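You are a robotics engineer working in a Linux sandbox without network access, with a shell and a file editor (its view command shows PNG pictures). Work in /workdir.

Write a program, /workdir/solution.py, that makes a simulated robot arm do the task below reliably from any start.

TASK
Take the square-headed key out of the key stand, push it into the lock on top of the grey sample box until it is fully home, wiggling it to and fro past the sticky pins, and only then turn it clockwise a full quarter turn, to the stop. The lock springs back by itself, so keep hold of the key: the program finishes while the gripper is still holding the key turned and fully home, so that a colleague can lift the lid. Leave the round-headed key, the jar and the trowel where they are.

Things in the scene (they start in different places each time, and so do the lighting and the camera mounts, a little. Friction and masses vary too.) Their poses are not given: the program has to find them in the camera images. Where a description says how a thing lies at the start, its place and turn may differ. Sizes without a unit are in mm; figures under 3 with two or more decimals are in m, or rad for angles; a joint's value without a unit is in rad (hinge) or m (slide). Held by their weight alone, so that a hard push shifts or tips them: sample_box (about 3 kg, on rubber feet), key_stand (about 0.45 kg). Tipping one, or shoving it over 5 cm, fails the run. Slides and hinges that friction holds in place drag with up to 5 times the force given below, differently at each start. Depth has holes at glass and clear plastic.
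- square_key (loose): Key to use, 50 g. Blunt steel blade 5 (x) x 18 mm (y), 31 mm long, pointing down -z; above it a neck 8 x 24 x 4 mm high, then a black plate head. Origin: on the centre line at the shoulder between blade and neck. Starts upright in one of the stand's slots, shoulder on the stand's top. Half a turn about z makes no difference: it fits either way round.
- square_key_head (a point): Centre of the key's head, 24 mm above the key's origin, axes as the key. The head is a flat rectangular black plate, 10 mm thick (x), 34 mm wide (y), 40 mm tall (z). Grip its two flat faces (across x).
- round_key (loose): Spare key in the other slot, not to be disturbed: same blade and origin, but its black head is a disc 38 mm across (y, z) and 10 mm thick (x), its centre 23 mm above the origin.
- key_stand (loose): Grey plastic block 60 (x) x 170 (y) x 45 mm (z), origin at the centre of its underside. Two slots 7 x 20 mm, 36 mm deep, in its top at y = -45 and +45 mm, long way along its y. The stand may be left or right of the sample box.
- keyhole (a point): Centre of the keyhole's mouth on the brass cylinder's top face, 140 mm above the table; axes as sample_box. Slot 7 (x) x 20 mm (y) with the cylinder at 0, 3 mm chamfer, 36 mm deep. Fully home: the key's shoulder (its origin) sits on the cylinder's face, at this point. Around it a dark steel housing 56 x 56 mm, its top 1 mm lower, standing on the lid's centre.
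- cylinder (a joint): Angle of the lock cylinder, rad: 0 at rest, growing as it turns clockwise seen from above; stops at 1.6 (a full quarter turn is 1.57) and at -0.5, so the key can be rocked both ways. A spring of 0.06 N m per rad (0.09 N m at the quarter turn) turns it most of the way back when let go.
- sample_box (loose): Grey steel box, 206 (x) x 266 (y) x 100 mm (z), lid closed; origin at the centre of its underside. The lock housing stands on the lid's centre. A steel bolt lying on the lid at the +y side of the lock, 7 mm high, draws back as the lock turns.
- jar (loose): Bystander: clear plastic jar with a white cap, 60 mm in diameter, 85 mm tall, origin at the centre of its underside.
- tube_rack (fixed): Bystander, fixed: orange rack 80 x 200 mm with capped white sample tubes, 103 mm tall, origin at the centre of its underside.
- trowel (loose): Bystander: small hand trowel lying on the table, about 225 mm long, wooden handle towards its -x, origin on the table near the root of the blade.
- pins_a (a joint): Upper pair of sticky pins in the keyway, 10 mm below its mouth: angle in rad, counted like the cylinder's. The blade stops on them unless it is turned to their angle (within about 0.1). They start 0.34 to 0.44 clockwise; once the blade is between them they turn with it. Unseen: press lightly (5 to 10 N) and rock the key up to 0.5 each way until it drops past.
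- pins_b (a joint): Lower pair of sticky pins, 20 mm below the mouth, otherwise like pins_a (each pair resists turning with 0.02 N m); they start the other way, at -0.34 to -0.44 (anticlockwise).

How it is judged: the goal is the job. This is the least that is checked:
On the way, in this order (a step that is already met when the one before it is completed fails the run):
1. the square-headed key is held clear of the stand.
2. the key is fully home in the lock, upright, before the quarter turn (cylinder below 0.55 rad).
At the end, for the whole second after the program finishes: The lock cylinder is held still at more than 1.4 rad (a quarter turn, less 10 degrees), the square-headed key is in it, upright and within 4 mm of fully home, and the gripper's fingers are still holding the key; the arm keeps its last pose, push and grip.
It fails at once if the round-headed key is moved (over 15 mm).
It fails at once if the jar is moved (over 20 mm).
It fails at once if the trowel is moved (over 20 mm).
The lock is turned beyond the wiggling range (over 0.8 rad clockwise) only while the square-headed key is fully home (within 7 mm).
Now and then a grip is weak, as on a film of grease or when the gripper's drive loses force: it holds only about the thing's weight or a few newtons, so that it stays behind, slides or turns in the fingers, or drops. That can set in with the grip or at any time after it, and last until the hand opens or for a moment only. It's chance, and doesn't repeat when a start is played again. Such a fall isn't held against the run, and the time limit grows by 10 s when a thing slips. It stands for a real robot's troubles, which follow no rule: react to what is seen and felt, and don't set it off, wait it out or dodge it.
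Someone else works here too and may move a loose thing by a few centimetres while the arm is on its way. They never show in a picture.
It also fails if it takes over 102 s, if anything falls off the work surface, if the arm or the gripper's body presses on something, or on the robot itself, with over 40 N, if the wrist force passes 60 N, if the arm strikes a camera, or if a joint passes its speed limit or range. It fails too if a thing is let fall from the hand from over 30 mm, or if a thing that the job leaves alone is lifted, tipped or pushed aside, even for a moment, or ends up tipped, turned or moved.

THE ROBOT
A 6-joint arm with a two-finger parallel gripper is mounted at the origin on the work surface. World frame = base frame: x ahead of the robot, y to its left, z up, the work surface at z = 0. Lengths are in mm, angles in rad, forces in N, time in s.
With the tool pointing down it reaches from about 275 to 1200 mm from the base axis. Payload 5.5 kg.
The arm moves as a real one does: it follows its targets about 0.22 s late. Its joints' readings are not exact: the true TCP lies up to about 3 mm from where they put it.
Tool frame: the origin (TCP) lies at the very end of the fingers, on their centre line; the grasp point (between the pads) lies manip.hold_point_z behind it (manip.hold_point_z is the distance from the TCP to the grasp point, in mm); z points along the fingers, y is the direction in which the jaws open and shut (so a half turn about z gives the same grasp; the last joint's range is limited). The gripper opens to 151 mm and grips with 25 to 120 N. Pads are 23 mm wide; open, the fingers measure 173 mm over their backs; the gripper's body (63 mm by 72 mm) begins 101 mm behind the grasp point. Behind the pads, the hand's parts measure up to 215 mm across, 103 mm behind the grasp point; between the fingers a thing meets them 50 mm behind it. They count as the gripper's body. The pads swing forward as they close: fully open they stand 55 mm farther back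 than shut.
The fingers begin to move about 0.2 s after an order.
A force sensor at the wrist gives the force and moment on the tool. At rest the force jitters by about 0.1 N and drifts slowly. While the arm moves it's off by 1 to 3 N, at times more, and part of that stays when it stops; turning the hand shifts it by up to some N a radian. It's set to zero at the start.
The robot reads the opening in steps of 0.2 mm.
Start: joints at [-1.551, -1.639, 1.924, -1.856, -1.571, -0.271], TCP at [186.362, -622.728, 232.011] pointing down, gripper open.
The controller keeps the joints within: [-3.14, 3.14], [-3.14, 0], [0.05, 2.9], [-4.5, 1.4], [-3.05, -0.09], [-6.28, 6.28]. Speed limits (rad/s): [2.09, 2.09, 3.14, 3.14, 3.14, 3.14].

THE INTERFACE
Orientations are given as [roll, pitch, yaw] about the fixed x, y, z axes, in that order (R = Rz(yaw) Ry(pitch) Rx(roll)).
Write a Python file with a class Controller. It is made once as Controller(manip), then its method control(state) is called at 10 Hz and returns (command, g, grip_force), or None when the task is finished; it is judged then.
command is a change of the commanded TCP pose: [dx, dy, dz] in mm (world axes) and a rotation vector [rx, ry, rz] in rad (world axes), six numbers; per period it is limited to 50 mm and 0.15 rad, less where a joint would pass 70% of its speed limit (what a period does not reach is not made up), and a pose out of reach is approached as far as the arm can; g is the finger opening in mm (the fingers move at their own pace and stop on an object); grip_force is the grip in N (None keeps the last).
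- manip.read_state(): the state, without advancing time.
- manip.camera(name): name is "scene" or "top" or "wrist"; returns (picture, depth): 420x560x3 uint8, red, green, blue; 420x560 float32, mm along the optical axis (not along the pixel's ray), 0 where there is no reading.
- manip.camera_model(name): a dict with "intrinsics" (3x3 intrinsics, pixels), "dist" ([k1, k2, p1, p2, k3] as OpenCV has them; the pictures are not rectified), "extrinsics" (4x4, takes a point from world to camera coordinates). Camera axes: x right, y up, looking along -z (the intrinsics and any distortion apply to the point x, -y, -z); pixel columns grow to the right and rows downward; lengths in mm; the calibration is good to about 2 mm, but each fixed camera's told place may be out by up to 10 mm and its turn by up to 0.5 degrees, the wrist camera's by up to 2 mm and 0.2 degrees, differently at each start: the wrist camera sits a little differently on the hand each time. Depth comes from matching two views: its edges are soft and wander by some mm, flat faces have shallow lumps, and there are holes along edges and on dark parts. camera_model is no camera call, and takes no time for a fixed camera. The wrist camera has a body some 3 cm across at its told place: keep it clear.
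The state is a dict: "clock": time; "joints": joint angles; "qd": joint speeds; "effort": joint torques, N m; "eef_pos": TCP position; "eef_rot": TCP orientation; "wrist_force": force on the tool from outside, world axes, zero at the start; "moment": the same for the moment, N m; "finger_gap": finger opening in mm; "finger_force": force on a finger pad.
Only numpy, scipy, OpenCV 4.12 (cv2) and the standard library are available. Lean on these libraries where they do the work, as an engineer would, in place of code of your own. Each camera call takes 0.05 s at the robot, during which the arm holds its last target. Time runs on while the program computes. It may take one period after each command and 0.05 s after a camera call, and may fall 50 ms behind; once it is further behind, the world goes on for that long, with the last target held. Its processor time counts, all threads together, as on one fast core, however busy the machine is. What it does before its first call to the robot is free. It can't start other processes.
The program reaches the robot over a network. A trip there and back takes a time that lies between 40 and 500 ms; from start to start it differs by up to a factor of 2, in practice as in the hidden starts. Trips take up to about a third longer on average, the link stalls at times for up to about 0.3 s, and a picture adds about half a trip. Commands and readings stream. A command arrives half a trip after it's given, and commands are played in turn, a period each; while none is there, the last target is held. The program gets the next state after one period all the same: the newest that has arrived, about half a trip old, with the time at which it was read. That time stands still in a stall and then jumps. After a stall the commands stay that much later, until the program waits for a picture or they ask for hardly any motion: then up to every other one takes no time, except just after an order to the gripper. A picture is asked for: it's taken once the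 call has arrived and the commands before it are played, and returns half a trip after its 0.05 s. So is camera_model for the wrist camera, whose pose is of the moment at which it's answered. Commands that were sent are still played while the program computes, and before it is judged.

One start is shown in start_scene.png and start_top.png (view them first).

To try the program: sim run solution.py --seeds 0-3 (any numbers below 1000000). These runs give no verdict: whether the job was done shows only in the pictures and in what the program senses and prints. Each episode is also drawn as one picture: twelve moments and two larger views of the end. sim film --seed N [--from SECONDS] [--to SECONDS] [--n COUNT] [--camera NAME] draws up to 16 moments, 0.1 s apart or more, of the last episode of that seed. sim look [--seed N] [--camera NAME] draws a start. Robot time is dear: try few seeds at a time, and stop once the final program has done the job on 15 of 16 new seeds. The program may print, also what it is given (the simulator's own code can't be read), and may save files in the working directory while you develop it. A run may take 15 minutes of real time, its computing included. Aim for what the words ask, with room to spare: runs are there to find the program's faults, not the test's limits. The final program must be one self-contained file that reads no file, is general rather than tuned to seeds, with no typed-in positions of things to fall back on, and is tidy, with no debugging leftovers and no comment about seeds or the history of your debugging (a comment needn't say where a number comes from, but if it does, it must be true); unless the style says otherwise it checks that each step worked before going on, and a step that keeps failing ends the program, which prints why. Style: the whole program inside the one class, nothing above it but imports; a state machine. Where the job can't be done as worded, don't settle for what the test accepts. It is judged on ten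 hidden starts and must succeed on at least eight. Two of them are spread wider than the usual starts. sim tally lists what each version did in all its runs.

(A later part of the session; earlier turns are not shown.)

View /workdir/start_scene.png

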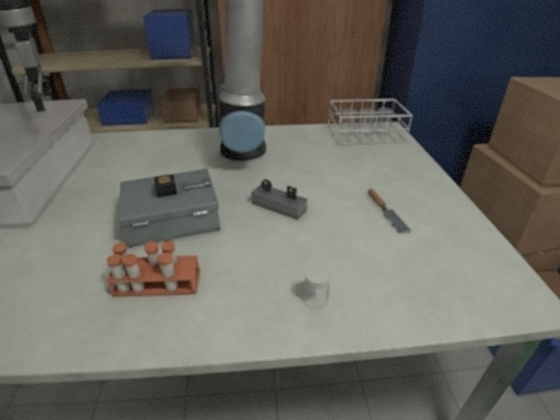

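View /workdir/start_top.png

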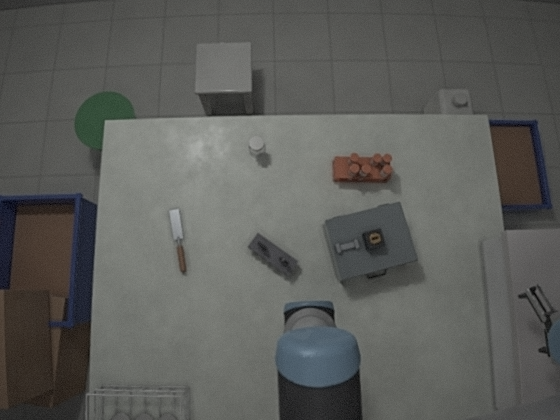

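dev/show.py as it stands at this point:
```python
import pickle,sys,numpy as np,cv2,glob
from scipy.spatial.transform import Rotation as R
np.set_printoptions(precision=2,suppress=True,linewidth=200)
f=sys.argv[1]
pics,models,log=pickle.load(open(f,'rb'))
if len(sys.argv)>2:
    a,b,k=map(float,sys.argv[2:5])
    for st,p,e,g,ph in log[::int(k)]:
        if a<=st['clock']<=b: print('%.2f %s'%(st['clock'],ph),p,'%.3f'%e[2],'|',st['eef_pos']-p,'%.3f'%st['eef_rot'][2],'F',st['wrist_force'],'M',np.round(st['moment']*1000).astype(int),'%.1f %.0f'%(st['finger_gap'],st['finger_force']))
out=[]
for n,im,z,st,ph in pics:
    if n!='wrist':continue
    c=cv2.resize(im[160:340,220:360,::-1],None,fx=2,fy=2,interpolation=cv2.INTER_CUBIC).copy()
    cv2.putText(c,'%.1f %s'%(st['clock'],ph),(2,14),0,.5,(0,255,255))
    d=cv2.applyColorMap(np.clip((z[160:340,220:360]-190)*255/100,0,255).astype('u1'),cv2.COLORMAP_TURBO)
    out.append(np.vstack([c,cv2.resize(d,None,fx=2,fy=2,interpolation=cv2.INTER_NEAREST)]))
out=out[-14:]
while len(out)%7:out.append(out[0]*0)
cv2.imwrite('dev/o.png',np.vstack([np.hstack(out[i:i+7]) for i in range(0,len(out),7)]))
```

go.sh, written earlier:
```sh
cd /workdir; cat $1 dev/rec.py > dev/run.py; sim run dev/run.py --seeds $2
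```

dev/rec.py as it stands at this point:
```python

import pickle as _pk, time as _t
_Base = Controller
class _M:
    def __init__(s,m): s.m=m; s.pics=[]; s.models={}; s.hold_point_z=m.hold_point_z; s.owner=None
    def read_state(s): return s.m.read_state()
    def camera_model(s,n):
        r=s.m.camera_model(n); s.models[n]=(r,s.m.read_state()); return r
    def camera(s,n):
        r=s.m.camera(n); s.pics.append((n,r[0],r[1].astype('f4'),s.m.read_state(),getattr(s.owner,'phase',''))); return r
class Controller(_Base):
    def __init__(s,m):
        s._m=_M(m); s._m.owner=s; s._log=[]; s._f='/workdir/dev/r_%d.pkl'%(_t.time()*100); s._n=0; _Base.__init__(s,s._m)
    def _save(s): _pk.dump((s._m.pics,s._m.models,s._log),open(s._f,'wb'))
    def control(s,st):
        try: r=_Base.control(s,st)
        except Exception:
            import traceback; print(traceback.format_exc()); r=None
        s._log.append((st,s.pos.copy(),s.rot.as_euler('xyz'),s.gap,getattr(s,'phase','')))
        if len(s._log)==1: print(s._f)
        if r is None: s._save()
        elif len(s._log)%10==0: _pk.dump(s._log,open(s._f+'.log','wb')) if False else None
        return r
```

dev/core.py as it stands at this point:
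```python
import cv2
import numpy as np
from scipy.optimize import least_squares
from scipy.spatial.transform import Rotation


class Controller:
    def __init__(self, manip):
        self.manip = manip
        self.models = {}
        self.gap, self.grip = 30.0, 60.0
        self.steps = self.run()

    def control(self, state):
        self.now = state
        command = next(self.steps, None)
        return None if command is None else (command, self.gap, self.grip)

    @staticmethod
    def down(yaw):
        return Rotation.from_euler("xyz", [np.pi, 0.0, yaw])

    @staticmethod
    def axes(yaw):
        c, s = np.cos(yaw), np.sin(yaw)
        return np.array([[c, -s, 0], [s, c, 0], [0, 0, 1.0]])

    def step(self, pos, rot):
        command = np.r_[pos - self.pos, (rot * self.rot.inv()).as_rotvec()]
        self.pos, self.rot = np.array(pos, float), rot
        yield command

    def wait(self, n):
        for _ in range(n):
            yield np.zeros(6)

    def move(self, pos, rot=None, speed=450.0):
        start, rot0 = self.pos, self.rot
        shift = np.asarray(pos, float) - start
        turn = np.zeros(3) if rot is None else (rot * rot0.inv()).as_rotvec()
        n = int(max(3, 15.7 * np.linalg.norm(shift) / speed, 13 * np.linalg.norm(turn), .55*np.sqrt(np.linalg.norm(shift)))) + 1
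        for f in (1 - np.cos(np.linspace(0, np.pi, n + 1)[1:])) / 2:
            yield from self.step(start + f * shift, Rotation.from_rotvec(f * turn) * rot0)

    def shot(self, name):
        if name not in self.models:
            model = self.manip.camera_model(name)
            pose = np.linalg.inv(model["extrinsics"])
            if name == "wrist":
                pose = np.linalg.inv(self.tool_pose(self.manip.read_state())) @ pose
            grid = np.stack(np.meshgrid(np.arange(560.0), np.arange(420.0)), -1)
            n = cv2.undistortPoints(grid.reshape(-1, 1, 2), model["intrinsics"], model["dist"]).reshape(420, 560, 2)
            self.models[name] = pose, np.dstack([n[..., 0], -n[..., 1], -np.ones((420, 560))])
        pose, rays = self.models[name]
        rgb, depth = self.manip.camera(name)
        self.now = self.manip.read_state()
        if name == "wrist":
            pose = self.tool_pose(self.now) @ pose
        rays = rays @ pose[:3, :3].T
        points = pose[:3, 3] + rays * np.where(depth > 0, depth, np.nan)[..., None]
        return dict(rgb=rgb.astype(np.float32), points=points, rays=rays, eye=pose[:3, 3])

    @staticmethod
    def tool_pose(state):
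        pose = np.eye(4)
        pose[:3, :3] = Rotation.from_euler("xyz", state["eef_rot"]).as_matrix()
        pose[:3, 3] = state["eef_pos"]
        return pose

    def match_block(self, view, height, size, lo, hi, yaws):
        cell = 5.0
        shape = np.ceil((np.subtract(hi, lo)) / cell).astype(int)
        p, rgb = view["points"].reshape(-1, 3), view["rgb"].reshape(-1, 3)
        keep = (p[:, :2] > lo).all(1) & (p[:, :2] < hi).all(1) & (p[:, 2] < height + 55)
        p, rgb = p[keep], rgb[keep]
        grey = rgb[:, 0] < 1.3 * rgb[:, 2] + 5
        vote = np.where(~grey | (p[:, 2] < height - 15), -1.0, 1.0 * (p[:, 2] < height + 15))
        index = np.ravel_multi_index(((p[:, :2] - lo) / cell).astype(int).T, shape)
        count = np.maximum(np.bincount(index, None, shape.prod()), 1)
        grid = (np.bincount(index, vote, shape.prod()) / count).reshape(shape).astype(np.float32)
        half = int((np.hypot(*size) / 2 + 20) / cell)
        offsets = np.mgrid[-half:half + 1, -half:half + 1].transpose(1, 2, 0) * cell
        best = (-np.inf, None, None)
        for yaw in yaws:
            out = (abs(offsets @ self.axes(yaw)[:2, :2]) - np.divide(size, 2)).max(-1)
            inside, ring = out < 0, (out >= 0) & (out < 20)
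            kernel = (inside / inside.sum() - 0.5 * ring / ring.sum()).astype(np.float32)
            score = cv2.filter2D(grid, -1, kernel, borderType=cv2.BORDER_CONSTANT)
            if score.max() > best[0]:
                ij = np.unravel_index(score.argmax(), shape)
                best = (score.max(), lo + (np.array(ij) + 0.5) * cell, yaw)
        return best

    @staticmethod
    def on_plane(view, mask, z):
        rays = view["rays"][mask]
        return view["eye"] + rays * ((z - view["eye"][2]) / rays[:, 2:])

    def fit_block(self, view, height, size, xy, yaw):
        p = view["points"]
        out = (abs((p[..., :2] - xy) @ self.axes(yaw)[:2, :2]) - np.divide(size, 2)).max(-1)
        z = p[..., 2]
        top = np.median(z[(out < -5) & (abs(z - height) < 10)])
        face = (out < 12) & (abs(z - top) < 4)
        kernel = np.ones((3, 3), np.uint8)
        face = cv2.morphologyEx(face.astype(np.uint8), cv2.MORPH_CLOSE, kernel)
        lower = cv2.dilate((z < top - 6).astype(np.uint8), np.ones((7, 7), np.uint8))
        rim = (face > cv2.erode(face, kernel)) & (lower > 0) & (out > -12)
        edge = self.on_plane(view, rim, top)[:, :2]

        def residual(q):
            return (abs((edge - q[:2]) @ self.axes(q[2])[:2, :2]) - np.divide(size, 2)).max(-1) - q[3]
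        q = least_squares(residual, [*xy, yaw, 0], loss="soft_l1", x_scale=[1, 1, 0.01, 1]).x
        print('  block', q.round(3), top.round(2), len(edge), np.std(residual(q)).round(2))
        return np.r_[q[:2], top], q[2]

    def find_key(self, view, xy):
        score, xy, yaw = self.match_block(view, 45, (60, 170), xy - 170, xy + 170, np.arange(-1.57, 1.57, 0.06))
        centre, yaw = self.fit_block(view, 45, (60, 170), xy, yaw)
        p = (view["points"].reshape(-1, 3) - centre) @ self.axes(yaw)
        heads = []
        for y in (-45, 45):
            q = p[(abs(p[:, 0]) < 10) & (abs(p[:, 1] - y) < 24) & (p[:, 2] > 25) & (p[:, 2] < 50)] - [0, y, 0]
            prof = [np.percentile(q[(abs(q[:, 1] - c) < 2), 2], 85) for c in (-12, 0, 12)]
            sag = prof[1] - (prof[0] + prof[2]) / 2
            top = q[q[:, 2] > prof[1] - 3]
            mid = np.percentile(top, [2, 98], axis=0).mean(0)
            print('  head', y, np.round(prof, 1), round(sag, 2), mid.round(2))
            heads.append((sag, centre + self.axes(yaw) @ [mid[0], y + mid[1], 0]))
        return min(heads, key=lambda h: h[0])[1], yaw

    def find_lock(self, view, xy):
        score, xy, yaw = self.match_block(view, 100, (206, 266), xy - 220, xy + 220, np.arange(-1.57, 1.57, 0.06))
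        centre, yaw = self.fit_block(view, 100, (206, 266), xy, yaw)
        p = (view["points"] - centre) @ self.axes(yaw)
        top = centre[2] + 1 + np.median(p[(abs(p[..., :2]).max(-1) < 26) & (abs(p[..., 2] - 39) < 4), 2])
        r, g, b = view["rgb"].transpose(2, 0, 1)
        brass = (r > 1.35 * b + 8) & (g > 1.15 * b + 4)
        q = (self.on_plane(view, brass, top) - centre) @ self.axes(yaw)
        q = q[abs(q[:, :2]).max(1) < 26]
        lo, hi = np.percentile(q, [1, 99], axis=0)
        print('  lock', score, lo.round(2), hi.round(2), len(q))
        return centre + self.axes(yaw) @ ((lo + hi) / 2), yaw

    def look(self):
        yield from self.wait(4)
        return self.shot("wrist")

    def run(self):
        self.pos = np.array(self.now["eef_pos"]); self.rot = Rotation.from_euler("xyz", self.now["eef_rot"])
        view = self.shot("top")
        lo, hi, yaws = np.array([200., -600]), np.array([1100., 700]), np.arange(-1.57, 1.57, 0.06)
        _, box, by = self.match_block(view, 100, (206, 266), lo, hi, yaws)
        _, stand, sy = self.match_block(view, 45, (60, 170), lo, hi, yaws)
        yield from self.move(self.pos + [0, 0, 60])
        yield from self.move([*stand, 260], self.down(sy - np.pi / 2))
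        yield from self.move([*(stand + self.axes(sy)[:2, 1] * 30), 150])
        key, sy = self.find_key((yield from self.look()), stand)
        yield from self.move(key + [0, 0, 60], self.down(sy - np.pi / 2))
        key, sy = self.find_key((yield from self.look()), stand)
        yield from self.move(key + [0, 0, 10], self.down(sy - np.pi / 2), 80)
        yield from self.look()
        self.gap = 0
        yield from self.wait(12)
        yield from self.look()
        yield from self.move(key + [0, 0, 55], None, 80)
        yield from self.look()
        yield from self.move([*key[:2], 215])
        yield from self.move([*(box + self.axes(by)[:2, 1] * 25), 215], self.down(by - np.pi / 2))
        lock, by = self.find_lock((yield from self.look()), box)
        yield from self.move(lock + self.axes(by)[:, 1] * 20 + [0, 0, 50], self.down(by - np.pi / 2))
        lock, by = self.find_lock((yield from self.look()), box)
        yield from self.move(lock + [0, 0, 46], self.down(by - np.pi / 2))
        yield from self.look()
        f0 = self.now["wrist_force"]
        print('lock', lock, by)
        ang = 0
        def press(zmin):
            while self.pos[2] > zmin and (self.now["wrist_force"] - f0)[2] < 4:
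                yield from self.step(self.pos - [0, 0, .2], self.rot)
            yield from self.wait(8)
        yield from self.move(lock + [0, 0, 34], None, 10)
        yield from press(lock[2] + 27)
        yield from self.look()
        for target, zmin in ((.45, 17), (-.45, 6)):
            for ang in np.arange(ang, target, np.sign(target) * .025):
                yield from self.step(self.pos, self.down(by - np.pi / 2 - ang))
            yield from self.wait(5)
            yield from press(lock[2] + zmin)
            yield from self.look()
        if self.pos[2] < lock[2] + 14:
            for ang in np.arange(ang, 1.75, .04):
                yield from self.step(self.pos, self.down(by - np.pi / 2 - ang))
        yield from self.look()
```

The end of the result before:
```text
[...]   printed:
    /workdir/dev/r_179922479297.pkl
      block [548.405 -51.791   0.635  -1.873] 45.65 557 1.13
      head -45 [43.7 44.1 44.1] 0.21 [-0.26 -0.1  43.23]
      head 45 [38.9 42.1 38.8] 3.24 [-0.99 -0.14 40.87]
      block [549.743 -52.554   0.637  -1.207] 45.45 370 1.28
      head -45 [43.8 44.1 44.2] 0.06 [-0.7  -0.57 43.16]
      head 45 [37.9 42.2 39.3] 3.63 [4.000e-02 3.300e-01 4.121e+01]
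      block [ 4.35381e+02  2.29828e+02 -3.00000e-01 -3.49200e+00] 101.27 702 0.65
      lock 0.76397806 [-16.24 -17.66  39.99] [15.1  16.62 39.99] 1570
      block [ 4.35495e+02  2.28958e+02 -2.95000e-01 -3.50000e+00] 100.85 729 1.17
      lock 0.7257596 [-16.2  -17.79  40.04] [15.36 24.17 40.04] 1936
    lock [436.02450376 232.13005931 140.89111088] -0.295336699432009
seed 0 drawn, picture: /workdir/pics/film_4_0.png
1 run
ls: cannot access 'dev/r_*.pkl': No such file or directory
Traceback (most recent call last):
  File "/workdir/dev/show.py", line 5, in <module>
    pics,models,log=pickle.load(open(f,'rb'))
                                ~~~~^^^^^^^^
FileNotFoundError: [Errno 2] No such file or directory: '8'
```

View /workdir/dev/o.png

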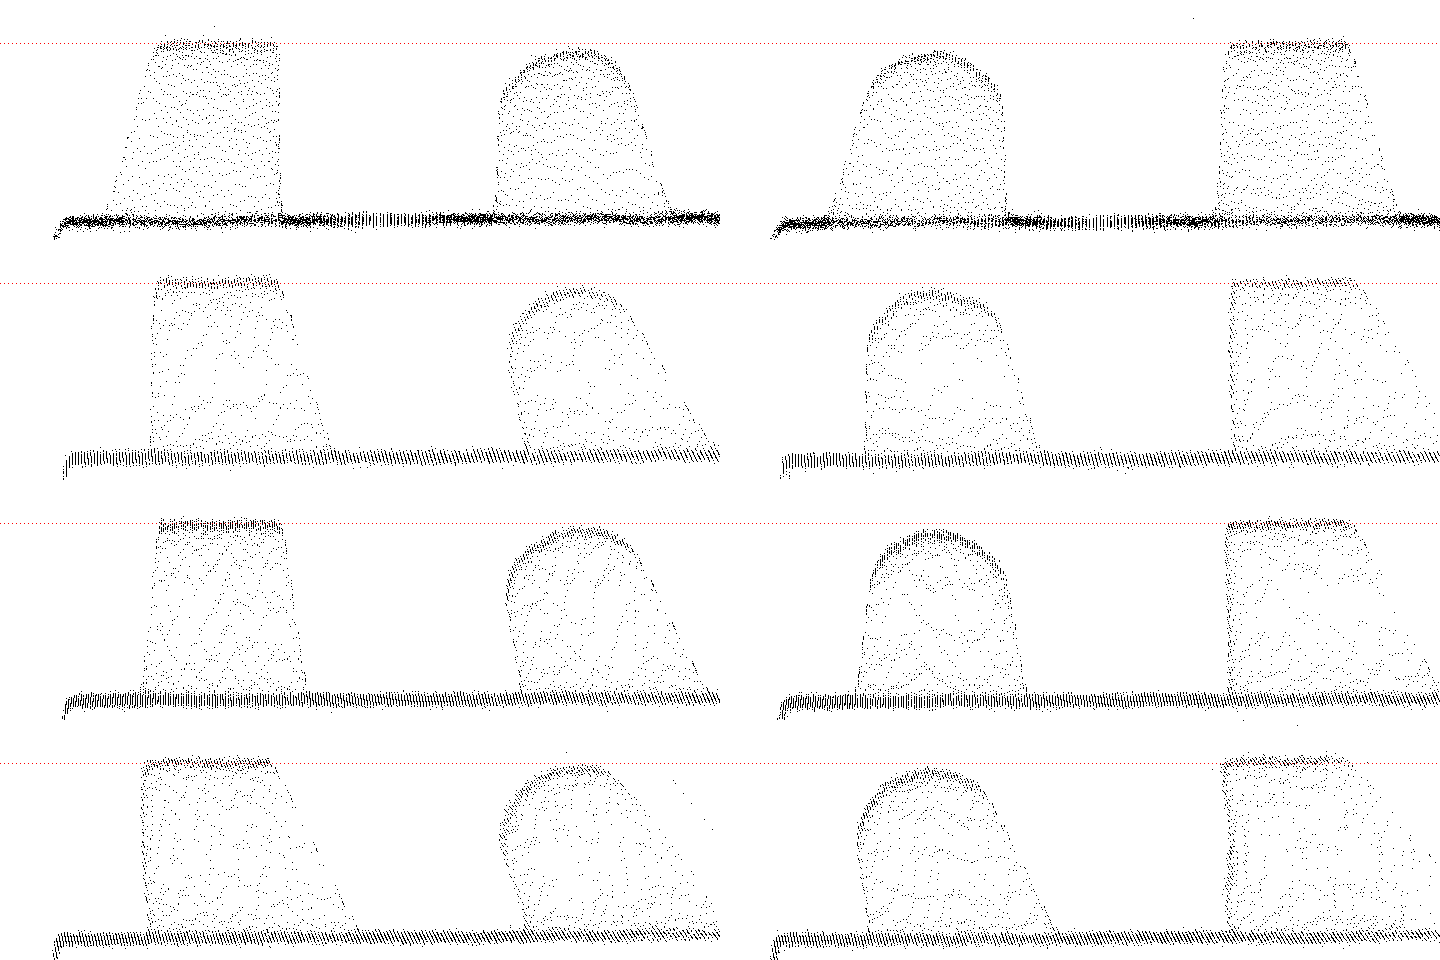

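```bash
cd /workdir; cat > dev/rec.py <<'E'

import pickle as _pk, time as _t
_Base = Controller
class _M:
    def __init__(s,m,put): s.m=m; s.put=put; s.hold_point_z=m.hold_point_z; s.owner=None
    def read_state(s): return s.m.read_state()
    def camera_model(s,n):
        r=s.m.camera_model(n); s.put('m',(n,r,s.m.read_state())); return r
    def camera(s,n):
        r=s.m.camera(n); s.put('p',(n,r[0],r[1],s.m.read_state(),getattr(s.owner,'phase',''))); return r
class Controller(_Base):
    def __init__(s,m):
        n='/workdir/dev/r_%d.pkl'%(_t.time()*100); print(n); s._f=open(n,'wb')
        s._m=_M(m,s._put); s._m.owner=s; _Base.__init__(s,s._m)
    def _put(s,k,v): _pk.dump((k,v),s._f); s._f.flush()
    def control(s,st):
        try: r=_Base.control(s,st)
        except Exception:
            import traceback; print(traceback.format_exc()); r=None
        s._put('s',(st,s.pos.copy(),s.rot.as_euler('xyz'),s.gap,getattr(s,'phase','')))
        return r
E
cat > dev/ld.py <<'E'
import pickle
def load(f):
    pics,models,log=[],{},[]
    f=open(f,'rb')
    while True:
        try:k,v=pickle.load(f)
        except Exception:break
        if k=='p':pics.append(v)
        elif k=='s':log.append(v)
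        else:models[v[0]]=v[1:]
    return pics,models,log
E
sed -i "s/^pics,models,log=.*/from ld import load;pics,models,log=load(f)/" dev/show.py
python3 - <<'E'
s=open('/workdir/dev/core.py').read()
s=s.replace("brass = (r > 1.35 * b + 8) & (g > 1.15 * b + 4)","brass = (r > 1.35 * b + 8) & (g > 1.15 * b + 4) & ~(view['points'][..., 2] > top + 5)")
s=s.replace("q = q[abs(q[:, :2]).max(1) < 26]","q = q[abs(q[:, :2]).max(1) < 19]")
s=s.replace("""        yield from self.move(lock + [0, 0, 34], None, 10)
""","""        yield from self.move(lock + [0, 0, 42], None, 10)
""").replace("[0, 0, .2]","[0, 0, .15]")
s=s.replace("""        lock, by = self.find_lock((yield from self.look()), box)
        yield from self.move(lock + [0, 0, 46]""","""        self.find_lock((yield from self.look()), box)
        yield from self.move(lock + [0, 0, 46]""")
open('/workdir/dev/core.py','w').write(s)
E
sh dev/go.sh dev/core.py 0; python3 dev/show.py $(ls dev/r_*.pkl|tail -1) 8 100 2
```

View /workdir/dev/o.png

```text
seed 0: ran (42.68 s, 0.75 s of it while the program computed)
  peaks (forces smoothed over 0.04 s; joint_speed as a share of its limit): {'wrist_N': 10.65, 'joint_speed': 0.57}
  printed:
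    /workdir/dev/r_179922484125.pkl
      block [548.353 -52.007   0.636  -2.013] 45.64 551 1.08
      head -45 [43.7 44.1 44.2] 0.08 [-0.37 -0.16 43.23]
      head 45 [38.3 41.9 38.2] 3.68 [-0.55 -0.56 40.68]
      block [549.884 -52.723   0.632  -1.059] 45.33 370 1.36
      head -45 [44.  44.1 44. ] 0.15 [-0.24 -0.56 43.14]
      head 45 [37.5 42.2 39.5] 3.71 [-1.12  0.65 41.17]
      block [ 4.35516e+02  2.30032e+02 -3.02000e-01 -3.30100e+00] 101.27 697 0.71
      lock 0.74897575 [-16.26 -17.85  39.97] [14.99 16.14 39.97] 1545
      block [ 4.38286e+02  2.38361e+02 -2.95000e-01 -3.48000e+00] 100.87 702 0.86
      lock 0.7451218 [-16.39 -18.91  40.17] [16.12  7.41 40.17] 1411
    lock [434.65344393 229.40345319 141.23601458] -0.3023564755042915
seed 0 drawn, picture: /workdir/pics/film_5_0.png
1 run
8.03  [576.61 -89.63  55.33] -0.939 | [-1.06  0.66 34.75] -0.936 F [-0.3  -0.19  0.03] M [15 15  3] 30.0 0
8.22  [576.61 -89.63  55.33] -0.939 | [-0.63  0.39 21.07] -0.937 F [-0.52  0.29  0.36] M [ 7 24  2] 30.0 0
8.43  [576.61 -89.63  55.33] -0.939 | [-0.3   0.17  8.44] -0.938 F [-0.3  -0.16 -0.02] M [ 8 22 12] 30.0 0
9.16  [576.61 -89.63  55.33] -0.939 | [-0.    0.    0.02] -0.939 F [-0.3   0.08  0.08] M [11 43 -2] 30.0 0
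9.36  [576.61 -89.63  55.33] -0.939 | [ 0.01 -0.02  0.01] -0.939 F [-0.37  0.09  0.01] M [-5 32 -3] 30.0 0
9.55  [576.61 -89.63  55.33] -0.939 | [ 0.   -0.01  0.01] -0.939 F [-0.32  0.04  0.14] M [ 2 23  3] 30.0 0
9.76  [576.61 -89.63  55.33] -0.939 | [ 0.45 -0.18  0.42] -0.939 F [-0.08  0.35  4.22] M [168 -39   1] 7.5 60
9.95  [576.61 -89.63  55.33] -0.939 | [ 0.43 -0.17  0.4 ] -0.939 F [ 0.31 -0.21  0.74] M [ -56 -104    2] 8.1 48
10.16  [576.61 -89.63  55.33] -0.939 | [ 0.09 -0.05  0.08] -0.939 F [-0.31  0.    0.95] M [-7 18 -6] 9.4 14
10.32  [576.61 -89.63  55.33] -0.939 | [ 0.09 -0.06  0.09] -0.939 F [-0.41  0.02  0.99] M [-11  16  17] 9.4 14
10.53  [576.61 -89.63  55.33] -0.939 | [ 0.09 -0.05  0.09] -0.939 F [-0.3  -0.02  0.88] M [ 5 24 -6] 9.4 14
11.29  [576.61 -89.63  60.59] -0.939 | [ 0.09 -0.06 -5.17] -0.939 F [-0.38 -0.07  0.84] M [ 6 20 -4] 9.4 14
11.51  [576.61 -89.63  73.92] -0.939 | [  0.1   -0.06 -18.5 ] -0.939 F [-0.34 -0.02  0.87] M [-7 26 -9] 9.4 14
11.68  [576.61 -89.63  89.08] -0.939 | [ -0.06   0.03 -33.39] -0.939 F [-0.35 -0.1  -0.49] M [ 12  49 -21] 9.4 13
11.91  [576.61 -89.63  98.97] -0.939 | [ -0.11   0.05 -38.48] -0.939 F [ 0.1   0.   -0.62] M [ 2 17 -2] 9.4 13
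12.11  [576.61 -89.63 100.33] -0.939 | [ -0.04   0.02 -29.01] -0.939 F [-0.13 -0.04 -0.67] M [ 3 14  4] 9.4 13
12.31  [576.61 -89.63 100.33] -0.939 | [  0.06  -0.03 -15.12] -0.939 F [-0.15  0.04 -0.36] M [17 22  2] 9.4 13
12.51  [576.61 -89.63 108.01] -0.939 | [  0.12  -0.05 -12.36] -0.939 F [-0.31  0.64 -0.39] M [14 27  3] 9.4 13
13.27  [576.61 -89.63 157.67] -0.939 | [ -0.04   0.01 -57.39] -0.939 F [-0.17  0.1  -0.53] M [15 23  0] 9.4 13
13.46  [576.61 -89.63 207.32] -0.939 | [  -0.1     0.05 -106.87] -0.939 F [-0.26  0.18 -0.94] M [ 0 23  8] 9.4 13
13.66  [574.77 -84.75 215.  ] -0.952 | [   1.53   -4.76 -102.38] -0.939 F [-0.5  -0.04 -2.32] M [24 26 21] 9.4 13
13.87  [560.71 -47.38 215.  ] -1.057 | [ 16.39 -42.49 -62.37] -0.939 F [-1.02 -0.01 -0.86] M [25 46  4] 9.4 13
14.06  [535.79  18.78 215.  ] -1.243 | [  41.76 -108.82  -22.02] -0.939 F [-0.21  0.72  1.26] M [-35  27  -4] 9.4 13
14.24  [505.75  98.59 215.  ] -1.467 | [  69.48 -183.36   -4.96] -0.953 F [-0.   -1.2  -0.04] M [-192  -47    4] 9.4 13
14.46  [477.44 173.76 215.  ] -1.677 | [  85.78 -225.99   -0.7 ] -1.044 F [ 0.27 -1.57 -0.63] M [-249  -59   -4] 9.4 13
14.65  [457.37 227.07 215.  ] -1.827 | [  85.88 -223.26    0.06] -1.199 F [-0.29 -1.39  0.11] M [-144  -33   -2] 9.4 13
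14.86  [450.13 246.31 215.  ] -1.881 | [  64.96 -164.76    0.2 ] -1.415 F [-1.04 -0.54 -1.72] M [25 29  0] 9.4 13
15.07  [450.13 246.31 215.  ] -1.881 | [ 36.02 -88.28   0.08] -1.629 F [-0.47  1.44  0.48] M [165  84  -3] 9.4 13
15.27  [450.13 246.31 215.  ] -1.881 | [ 14.15 -33.39   0.02] -1.784 F [-0.23  1.57 -0.77] M [282 113  -9] 9.4 13
16.11  [445.37 247.4  203.12] -1.877 | [ 4.74 -1.13 11.84] -1.881 F [ 0.27 -0.08 -0.56] M [7 4 0] 9.4 13
16.32  [440.61 248.5  191.24] -1.873 | [ 9.49 -2.2  23.73] -1.881 F [ 0.21 -0.08 -0.47] M [-8 22  2] 9.4 13
16.50  [440.61 248.5  191.24] -1.873 | [ 9.18 -2.1  22.81] -1.880 F [ 0.65 -0.07  0.  ] M [ -1 -16   5] 9.4 13
16.72  [440.61 248.5  191.24] -1.873 | [ 5.04 -1.13 12.36] -1.877 F [ 0.17  0.53 -0.74] M [10 27  5] 9.4 13
17.57  [437.63 238.95 189.24] -1.873 | [2.95 9.53 1.98] -1.873 F [ 0.29 -0.17 -0.6 ] M [ 0  4 -5] 9.4 13
17.77  [434.65 229.4  187.24] -1.873 | [ 5.93 19.07  3.96] -1.873 F [ 0.21 -0.24 -0.46] M [-15  12  18] 9.4 13
17.96  [434.65 229.4  187.24] -1.873 | [ 5.59 17.87  3.73] -1.873 F [ 0.31  0.68 -0.02] M [ 77 -16   2] 9.4 13
18.15  [434.65 229.4  187.24] -1.873 | [ 3.22 10.24  2.14] -1.873 F [-0.1  -0.19 -0.68] M [-24  20   5] 9.4 13
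18.87  [434.65 229.4  186.48] -1.873 | [-0.03  0.02  0.73] -1.873 F [ 0.35 -0.03 -0.46] M [-2 13 -1] 9.4 13
19.04  [434.65 229.4  184.79] -1.873 | [-0.03 -0.    2.41] -1.873 F [ 0.28 -0.08 -0.54] M [20 24 14] 9.4 13
19.25  [434.65 229.4  183.43] -1.873 | [-0.03 -0.01  3.7 ] -1.873 F [ 0.27 -0.01 -0.39] M [7 3 6] 9.4 13
19.47  [434.65 229.4  183.09] -1.873 | [-0.02 -0.01  3.3 ] -1.873 F [ 0.15 -0.09 -0.47] M [ 9 17  3] 9.4 13
19.63  [434.65 229.4  182.79] -1.873 | [-0.03 -0.01  2.41] -1.873 F [ 0.39  0.26 -0.32] M [ 8 14  6] 9.4 13
19.86  [434.65 229.4  182.49] -1.873 | [-0.04 -0.01  1.27] -1.873 F [ 0.27 -0.15 -0.44] M [ 0 23  3] 9.4 13
20.02  [434.65 229.4  182.19] -1.873 | [-0.04 -0.02  1.06] -1.873 F [ 0.28  0.02 -0.44] M [-9 17  7] 9.4 13
20.25  [434.65 229.4  181.89] -1.873 | [-0.04 -0.01  0.93] -1.873 F [ 0.29  0.01 -0.39] M [-4  8 -3] 9.4 13
20.45  [434.65 229.4  181.59] -1.873 | [-0.03 -0.01  0.93] -1.873 F [ 0.29 -0.08  0.17] M [-6 38 -1] 9.4 14
20.67  [434.65 229.4  181.29] -1.873 | [0.09 0.01 1.06] -1.873 F [ 0.23 -0.05  1.33] M [ 12 137  16] 9.4 14
20.87  [434.65 229.4  180.99] -1.873 | [ 0.08 -0.01  1.06] -1.873 F [ 0.1  -0.05  1.39] M [  5 121   0] 9.4 14
21.07  [434.65 229.4  180.69] -1.873 | [0.09 0.01 1.08] -1.873 F [ 0.1  -0.1   1.44] M [  9 122  -7] 9.4 14
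21.27  [434.65 229.4  180.39] -1.873 | [0.08 0.01 1.09] -1.873 F [0.12 0.03 1.56] M [-11 119  -3] 9.4 14
21.46  [434.65 229.4  180.09] -1.873 | [0.08 0.01 1.09] -1.873 F [0.02 0.12 1.4 ] M [  7 132  15] 9.4 14
21.67  [434.65 229.4  179.79] -1.873 | [0.09 0.01 1.09] -1.873 F [0.11 0.11 1.31] M [ -5 121   2] 9.4 15
21.83  [434.65 229.4  179.49] -1.873 | [0.09 0.01 1.14] -1.873 F [0.19 0.15 1.52] M [ 14 136  -6] 9.4 15
22.05  [434.65 229.4  179.19] -1.873 | [0.07 0.01 1.1 ] -1.873 F [0.03 0.05 1.49] M [  2 128  11] 9.6 14
22.15  [434.65 229.4  178.89] -1.873 | [ 0.08 -0.    1.25] -1.873 F [-0.   0.1  1.3] M [ 11 114   3] 9.6 14
22.45  [434.65 229.4  178.59] -1.873 | [0.07 0.01 1.1 ] -1.873 F [0.12 0.11 1.41] M [ 13 102   8] 9.6 14
22.67  [434.65 229.4  178.29] -1.873 | [0.09 0.01 1.12] -1.873 F [ 0.   -0.08  1.37] M [  9 113   3] 9.6 14
22.84  [434.65 229.4  177.99] -1.873 | [0.08 0.01 1.13] -1.873 F [0.24 0.08 1.31] M [  4 111   9] 9.6 14
23.03  [434.65 229.4  177.69] -1.873 | [0.08 0.01 1.13] -1.873 F [ 0.06 -0.03  1.31] M [13 91  6] 9.6 14
23.24  [434.65 229.4  177.39] -1.873 | [0.07 0.   1.11] -1.873 F [ 0.03 -0.13  1.31] M [  9  90 -11] 9.6 14
23.45  [434.65 229.4  177.09] -1.873 | [0.08 0.   1.11] -1.873 F [ 0.03 -0.04  1.28] M [ 14 101  -3] 9.6 14
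23.62  [434.65 229.4  176.79] -1.873 | [0.08 0.   1.13] -1.873 F [ 0.21 -0.15  1.17] M [ 14 102   4] 9.6 14
23.86  [434.65 229.4  176.49] -1.873 | [0.08 0.01 1.09] -1.873 F [ 0.13 -0.1   1.22] M [-1 97 -7] 9.6 14
24.05  [434.65 229.4  176.19] -1.873 | [0.08 0.01 1.1 ] -1.873 F [ 0.14 -0.02  1.07] M [10 92 18] 9.6 14
24.06  [434.65 229.4  175.89] -1.873 | [0.08 0.01 1.39] -1.873 F [ 0.1  -0.09  1.05] M [ 6 84 12] 9.6 14
24.44  [434.65 229.4  175.59] -1.873 | [0.07 0.   1.12] -1.873 F [ 0.16 -0.22  1.27] M [ 0 86 11] 9.6 14
24.66  [434.65 229.4  175.29] -1.873 | [0.07 0.01 1.16] -1.873 F [0.13 0.07 1.32] M [  8 100  -3] 9.6 14
24.83  [434.65 229.4  174.99] -1.873 | [0.08 0.01 1.19] -1.873 F [0.03 0.06 1.27] M [11 88  7] 9.6 14
25.03  [434.65 229.4  174.69] -1.873 | [0.08 0.   1.1 ] -1.873 F [ 0.16 -0.03  1.2 ] M [13 73 -6] 9.6 14
25.27  [434.65 229.4  174.39] -1.873 | [0.07 0.01 1.03] -1.873 F [ 0.11 -0.21  1.14] M [-1 97  1] 9.6 14
25.45  [434.65 229.4  174.09] -1.873 | [0.09 0.01 1.07] -1.873 F [ 0.14 -0.05  1.25] M [ 9 88 -5] 9.6 14
25.65  [434.65 229.4  173.79] -1.873 | [0.08 0.   1.06] -1.873 F [ 0.16 -0.09  1.28] M [-2 80 -1] 9.6 14
25.85  [434.65 229.4  173.49] -1.873 | [0.08 0.   1.06] -1.873 F [ 0.11 -0.13  1.38] M [15 87 -7] 9.6 14
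26.07  [434.65 229.4  173.19] -1.873 | [0.08 0.01 1.04] -1.873 F [ 0.14 -0.14  1.57] M [-1 68  7] 9.6 14
26.22  [434.65 229.4  172.89] -1.873 | [0.08 0.   1.11] -1.873 F [ 0.04 -0.07  1.26] M [ 1 95 -4] 9.6 14
26.47  [434.65 229.4  172.59] -1.873 | [0.08 0.01 1.04] -1.873 F [ 0.22 -0.19  1.32] M [ 4 80  1] 9.6 14
26.62  [434.65 229.4  172.29] -1.873 | [0.08 0.02 1.13] -1.873 F [-0.   -0.15  1.24] M [-4 78  7] 9.6 14
26.85  [434.65 229.4  171.99] -1.873 | [0.08 0.01 1.09] -1.873 F [-0.12 -0.17  1.23] M [12 88  1] 9.6 14
26.92  [434.65 229.4  171.69] -1.873 | [0.09 0.01 1.29] -1.873 F [ 0.08 -0.17  1.18] M [12 78 -5] 9.6 14
27.27  [434.65 229.4  171.39] -1.873 | [0.08 0.01 1.07] -1.873 F [ 0.2  -0.04  1.24] M [11 74 19] 9.6 14
27.45  [434.65 229.4  171.09] -1.873 | [0.08 0.01 1.1 ] -1.873 F [ 0.19 -0.12  1.28] M [13 77 12] 9.6 14
27.67  [434.65 229.4  170.79] -1.873 | [0.09 0.   1.05] -1.873 F [ 0.05 -0.02  1.2 ] M [ 11  59 -16] 9.6 14
27.83  [434.65 229.4  170.49] -1.873 | [0.08 0.01 1.09] -1.873 F [-0.02  0.04  1.19] M [ 13  86 -10] 9.6 14
28.06  [434.65 229.4  170.19] -1.873 | [0.08 0.   1.04] -1.873 F [ 0.21 -0.08  1.33] M [ 3 68 -5] 9.6 14
28.24  [434.65 229.4  169.89] -1.873 | [0.08 0.01 1.08] -1.873 F [ 0.02 -0.07  1.18] M [ 5 85  1] 9.6 14
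28.42  [434.65 229.4  169.59] -1.873 | [0.09 0.01 1.12] -1.873 F [-0.03  0.03  1.43] M [18 62 -4] 9.6 14
28.42  [434.65 229.4  169.29] -1.873 | [0.09 0.01 1.42] -1.873 F [-0.03  0.03  1.43] M [18 62 -4] 9.6 14
28.86  [434.65 229.4  169.29] -1.873 | [0.41 0.02 1.18] -1.873 F [-0.22 -0.38  6.03] M [-161  248   15] 7.7 63
29.05  [434.65 229.4  169.29] -1.873 | [0.51 0.02 1.04] -1.873 F [-0.53 -0.63  7.64] M [-235  307   13] 7.7 63
29.23  [434.65 229.4  169.29] -1.873 | [0.63 0.02 0.91] -1.873 F [-0.55 -1.03  9.06] M [-318  352  -11] 7.7 64
29.45  [434.65 229.4  169.29] -1.873 | [0.7  0.02 0.84] -1.873 F [-0.69 -1.01  9.66] M [-361  373   -1] 7.7 64
29.62  [434.65 229.4  169.29] -1.873 | [0.71 0.02 0.83] -1.873 F [-0.72 -1.05  9.74] M [-371  373   11] 7.7 64
29.87  [434.65 229.4  169.29] -1.873 | [0.71 0.02 0.83] -1.873 F [-0.65 -1.1   9.81] M [-381  374    3] 7.7 64
30.62  [434.65 229.4  169.29] -1.898 | [0.71 0.03 0.83] -1.873 F [-0.67 -1.14  9.8 ] M [-372  375   13] 7.7 64
30.82  [434.65 229.4  169.29] -1.948 | [0.71 0.02 0.83] -1.873 F [-0.65 -1.16  9.77] M [-379  376    7] 7.7 64
31.03  [434.65 229.4  169.29] -1.998 | [0.72 0.02 0.83] -1.874 F [-0.73 -1.13  9.75] M [-376  376   15] 7.7 64
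31.23  [434.65 229.4  169.29] -2.048 | [0.71 0.02 0.83] -1.896 F [-0.45 -0.73  9.77] M [-343  422    0] 7.7 64
31.43  [434.65 229.4  169.29] -2.098 | [0.7  0.04 0.83] -1.938 F [-1.01 -1.24  9.91] M [-314  486   12] 7.7 64
31.58  [434.65 229.4  169.29] -2.148 | [0.7  0.03 0.83] -1.976 F [-0.74 -0.96  9.6 ] M [-316  339   -1] 7.7 64
31.82  [434.65 229.4  169.29] -2.198 | [0.78 0.02 0.86] -2.034 F [ 0.59 -1.    9.32] M [-350   14   13] 7.7 64
32.02  [434.65 229.4  169.29] -2.248 | [0.8  0.01 0.86] -2.086 F [ 0.71 -1.    8.96] M [-399 -241   20] 7.7 64
32.23  [434.65 229.4  169.29] -2.298 | [ 0.84 -0.    0.87] -2.131 F [ 1.26 -1.25  8.33] M [-435 -444   15] 7.7 64
32.42  [434.65 229.4  169.29] -2.298 | [ 0.88 -0.01  0.88] -2.165 F [ 1.58 -1.39  8.33] M [-466 -610   39] 7.7 64
32.62  [434.65 229.4  169.29] -2.298 | [ 0.92 -0.03  0.9 ] -2.214 F [ 2.27 -1.78  8.04] M [-560 -828   29] 7.7 63
32.78  [434.65 229.4  169.29] -2.298 | [ 0.95 -0.05  0.9 ] -2.253 F [ 2.62 -1.94  8.06] M [-649 -997   26] 7.7 63
33.02  [434.65 229.4  169.29] -2.298 | [ 0.98 -0.07  0.91] -2.290 F [ 2.87 -2.11  7.41] M [ -740 -1166    30] 7.7 63
33.23  [434.65 229.4  169.29] -2.298 | [ 0.99 -0.08  0.91] -2.297 F [ 3.32 -2.16  7.36] M [ -802 -1211    36] 7.7 63
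33.42  [434.65 229.4  169.29] -2.298 | [ 1.   -0.09  0.92] -2.298 F [ 3.24 -2.17  7.47] M [ -810 -1218    31] 7.7 63
33.62  [434.65 229.4  169.29] -2.298 | [ 1.   -0.09  0.91] -2.298 F [ 3.13 -2.    7.35] M [ -804 -1221    36] 7.7 63
33.83  [434.65 229.4  169.29] -2.298 | [ 1.01 -0.09  0.92] -2.298 F [ 3.28 -2.16  7.34] M [ -800 -1206    46] 7.7 63
34.02  [434.65 229.4  169.29] -2.298 | [ 1.   -0.09  0.92] -2.298 F [ 3.11 -2.21  7.33] M [ -799 -1212    37] 7.7 63
34.78  [434.65 229.4  169.29] -2.248 | [ 0.99 -0.09  0.9 ] -2.298 F [ 3.29 -2.19  7.37] M [ -796 -1226    28] 7.7 63
34.98  [434.65 229.4  169.29] -2.198 | [ 0.99 -0.08  0.91] -2.298 F [ 3.28 -2.2   7.37] M [ -789 -1228    37] 7.7 63
35.18  [434.65 229.4  169.29] -2.148 | [ 0.99 -0.08  0.92] -2.287 F [ 2.93 -2.14  7.53] M [ -763 -1160    26] 7.7 63
35.38  [434.65 229.4  169.29] -2.098 | [ 0.95 -0.06  0.9 ] -2.248 F [ 2.7  -1.86  7.78] M [-675 -921   19] 7.7 63
35.58  [434.65 229.4  169.29] -2.048 | [ 0.91 -0.05  0.89] -2.203 F [ 2.32 -2.09  8.08] M [-614 -712   15] 7.7 64
35.77  [434.65 229.4  169.29] -1.998 | [ 0.88 -0.03  0.88] -2.158 F [ 1.67 -1.71  8.14] M [-569 -509   16] 7.7 64
35.98  [434.65 229.4  169.29] -1.948 | [ 0.84 -0.02  0.87] -2.104 F [ 1.13 -1.52  9.01] M [-506 -288    9] 7.7 64
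36.17  [434.65 229.4  169.29] -1.898 | [ 0.8  -0.02  0.85] -2.056 F [ 0.36 -1.48  9.02] M [-489  -91    6] 7.7 64
36.37  [434.65 229.4  169.29] -1.848 | [0.77 0.   0.85] -2.008 F [-0.15 -1.67  9.22] M [-456   99   -3] 7.7 64
36.55  [434.65 229.4  169.29] -1.798 | [ 0.76 -0.    0.85] -1.964 F [ 0.34 -1.49  9.56] M [-474  106    1] 7.7 64
36.78  [434.65 229.4  169.29] -1.748 | [ 0.77 -0.02  0.84] -1.906 F [ 0.04 -1.28  9.39] M [-530   63   -6] 7.7 64
36.98  [434.65 229.4  169.29] -1.698 | [ 0.78 -0.03  0.86] -1.856 F [ 0.5 -1.4  9.5] M [-568    8    0] 7.7 64
37.17  [434.65 229.4  169.29] -1.648 | [0.82 0.01 0.89] -1.808 F [ 0.33 -1.38  9.55] M [-403  -76   -7] 7.7 64
37.38  [434.65 229.4  169.29] -1.598 | [0.83 0.03 0.9 ] -1.758 F [ 0.87 -0.78  9.65] M [-252 -154  -10] 7.7 64
37.58  [434.65 229.4  169.29] -1.548 | [0.86 0.06 0.92] -1.708 F [ 0.72 -0.73  9.26] M [-163 -219  -10] 7.7 64
37.77  [434.65 229.4  169.29] -1.498 | [0.85 0.07 0.91] -1.658 F [ 0.31 -0.52  9.51] M [ -92 -140  -13] 7.7 64
37.98  [434.65 229.4  169.29] -1.448 | [0.81 0.09 0.9 ] -1.606 F [ 0.26 -0.3   9.64] M [-35  51 -10] 7.7 64
38.17  [434.65 229.4  169.29] -1.448 | [0.78 0.1  0.89] -1.558 F [-0.59 -0.34 10.26] M [  5 226 -23] 7.7 64
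38.38  [434.65 229.4  169.29] -1.448 | [0.75 0.1  0.87] -1.510 F [-0.91 -0.45 10.32] M [  8 414  -7] 7.7 64
38.56  [434.65 229.4  169.29] -1.448 | [0.7  0.11 0.85] -1.469 F [-1.35 -0.   10.51] M [ 33 602 -26] 7.7 64
38.78  [434.65 229.4  169.29] -1.448 | [0.69 0.11 0.85] -1.451 F [-1.27 -0.03 10.56] M [ 29 666 -27] 7.7 64
38.95  [434.65 229.4  169.29] -1.448 | [0.68 0.1  0.84] -1.449 F [-1.34  0.11 10.5 ] M [ 43 685 -30] 7.7 64
39.13  [434.65 229.4  169.29] -1.448 | [0.68 0.11 0.85] -1.448 F [-1.44  0.16 10.54] M [ 34 688 -29] 7.7 64
39.38  [434.65 229.4  169.29] -1.448 | [0.69 0.11 0.86] -1.448 F [-1.52  0.14 10.6 ] M [ 35 681 -34] 7.7 64
39.57  [434.65 229.4  169.29] -1.448 | [0.67 0.11 0.83] -1.448 F [-1.5   0.11 10.46] M [ 46 681 -25] 7.7 64
39.77  [434.65 229.4  169.29] -1.448 | [0.69 0.11 0.85] -1.448 F [-1.51  0.12 10.52] M [ 35 683 -26] 7.7 64
40.50  [434.65 229.4  169.29] -1.448 | [0.68 0.1  0.84] -1.448 F [-1.49  0.11 10.55] M [ 47 682 -26] 7.7 64
40.68  [434.65 229.4  169.29] -1.448 | [0.69 0.1  0.85] -1.448 F [-1.45 -0.01 10.61] M [ 32 697 -23] 7.7 64
```

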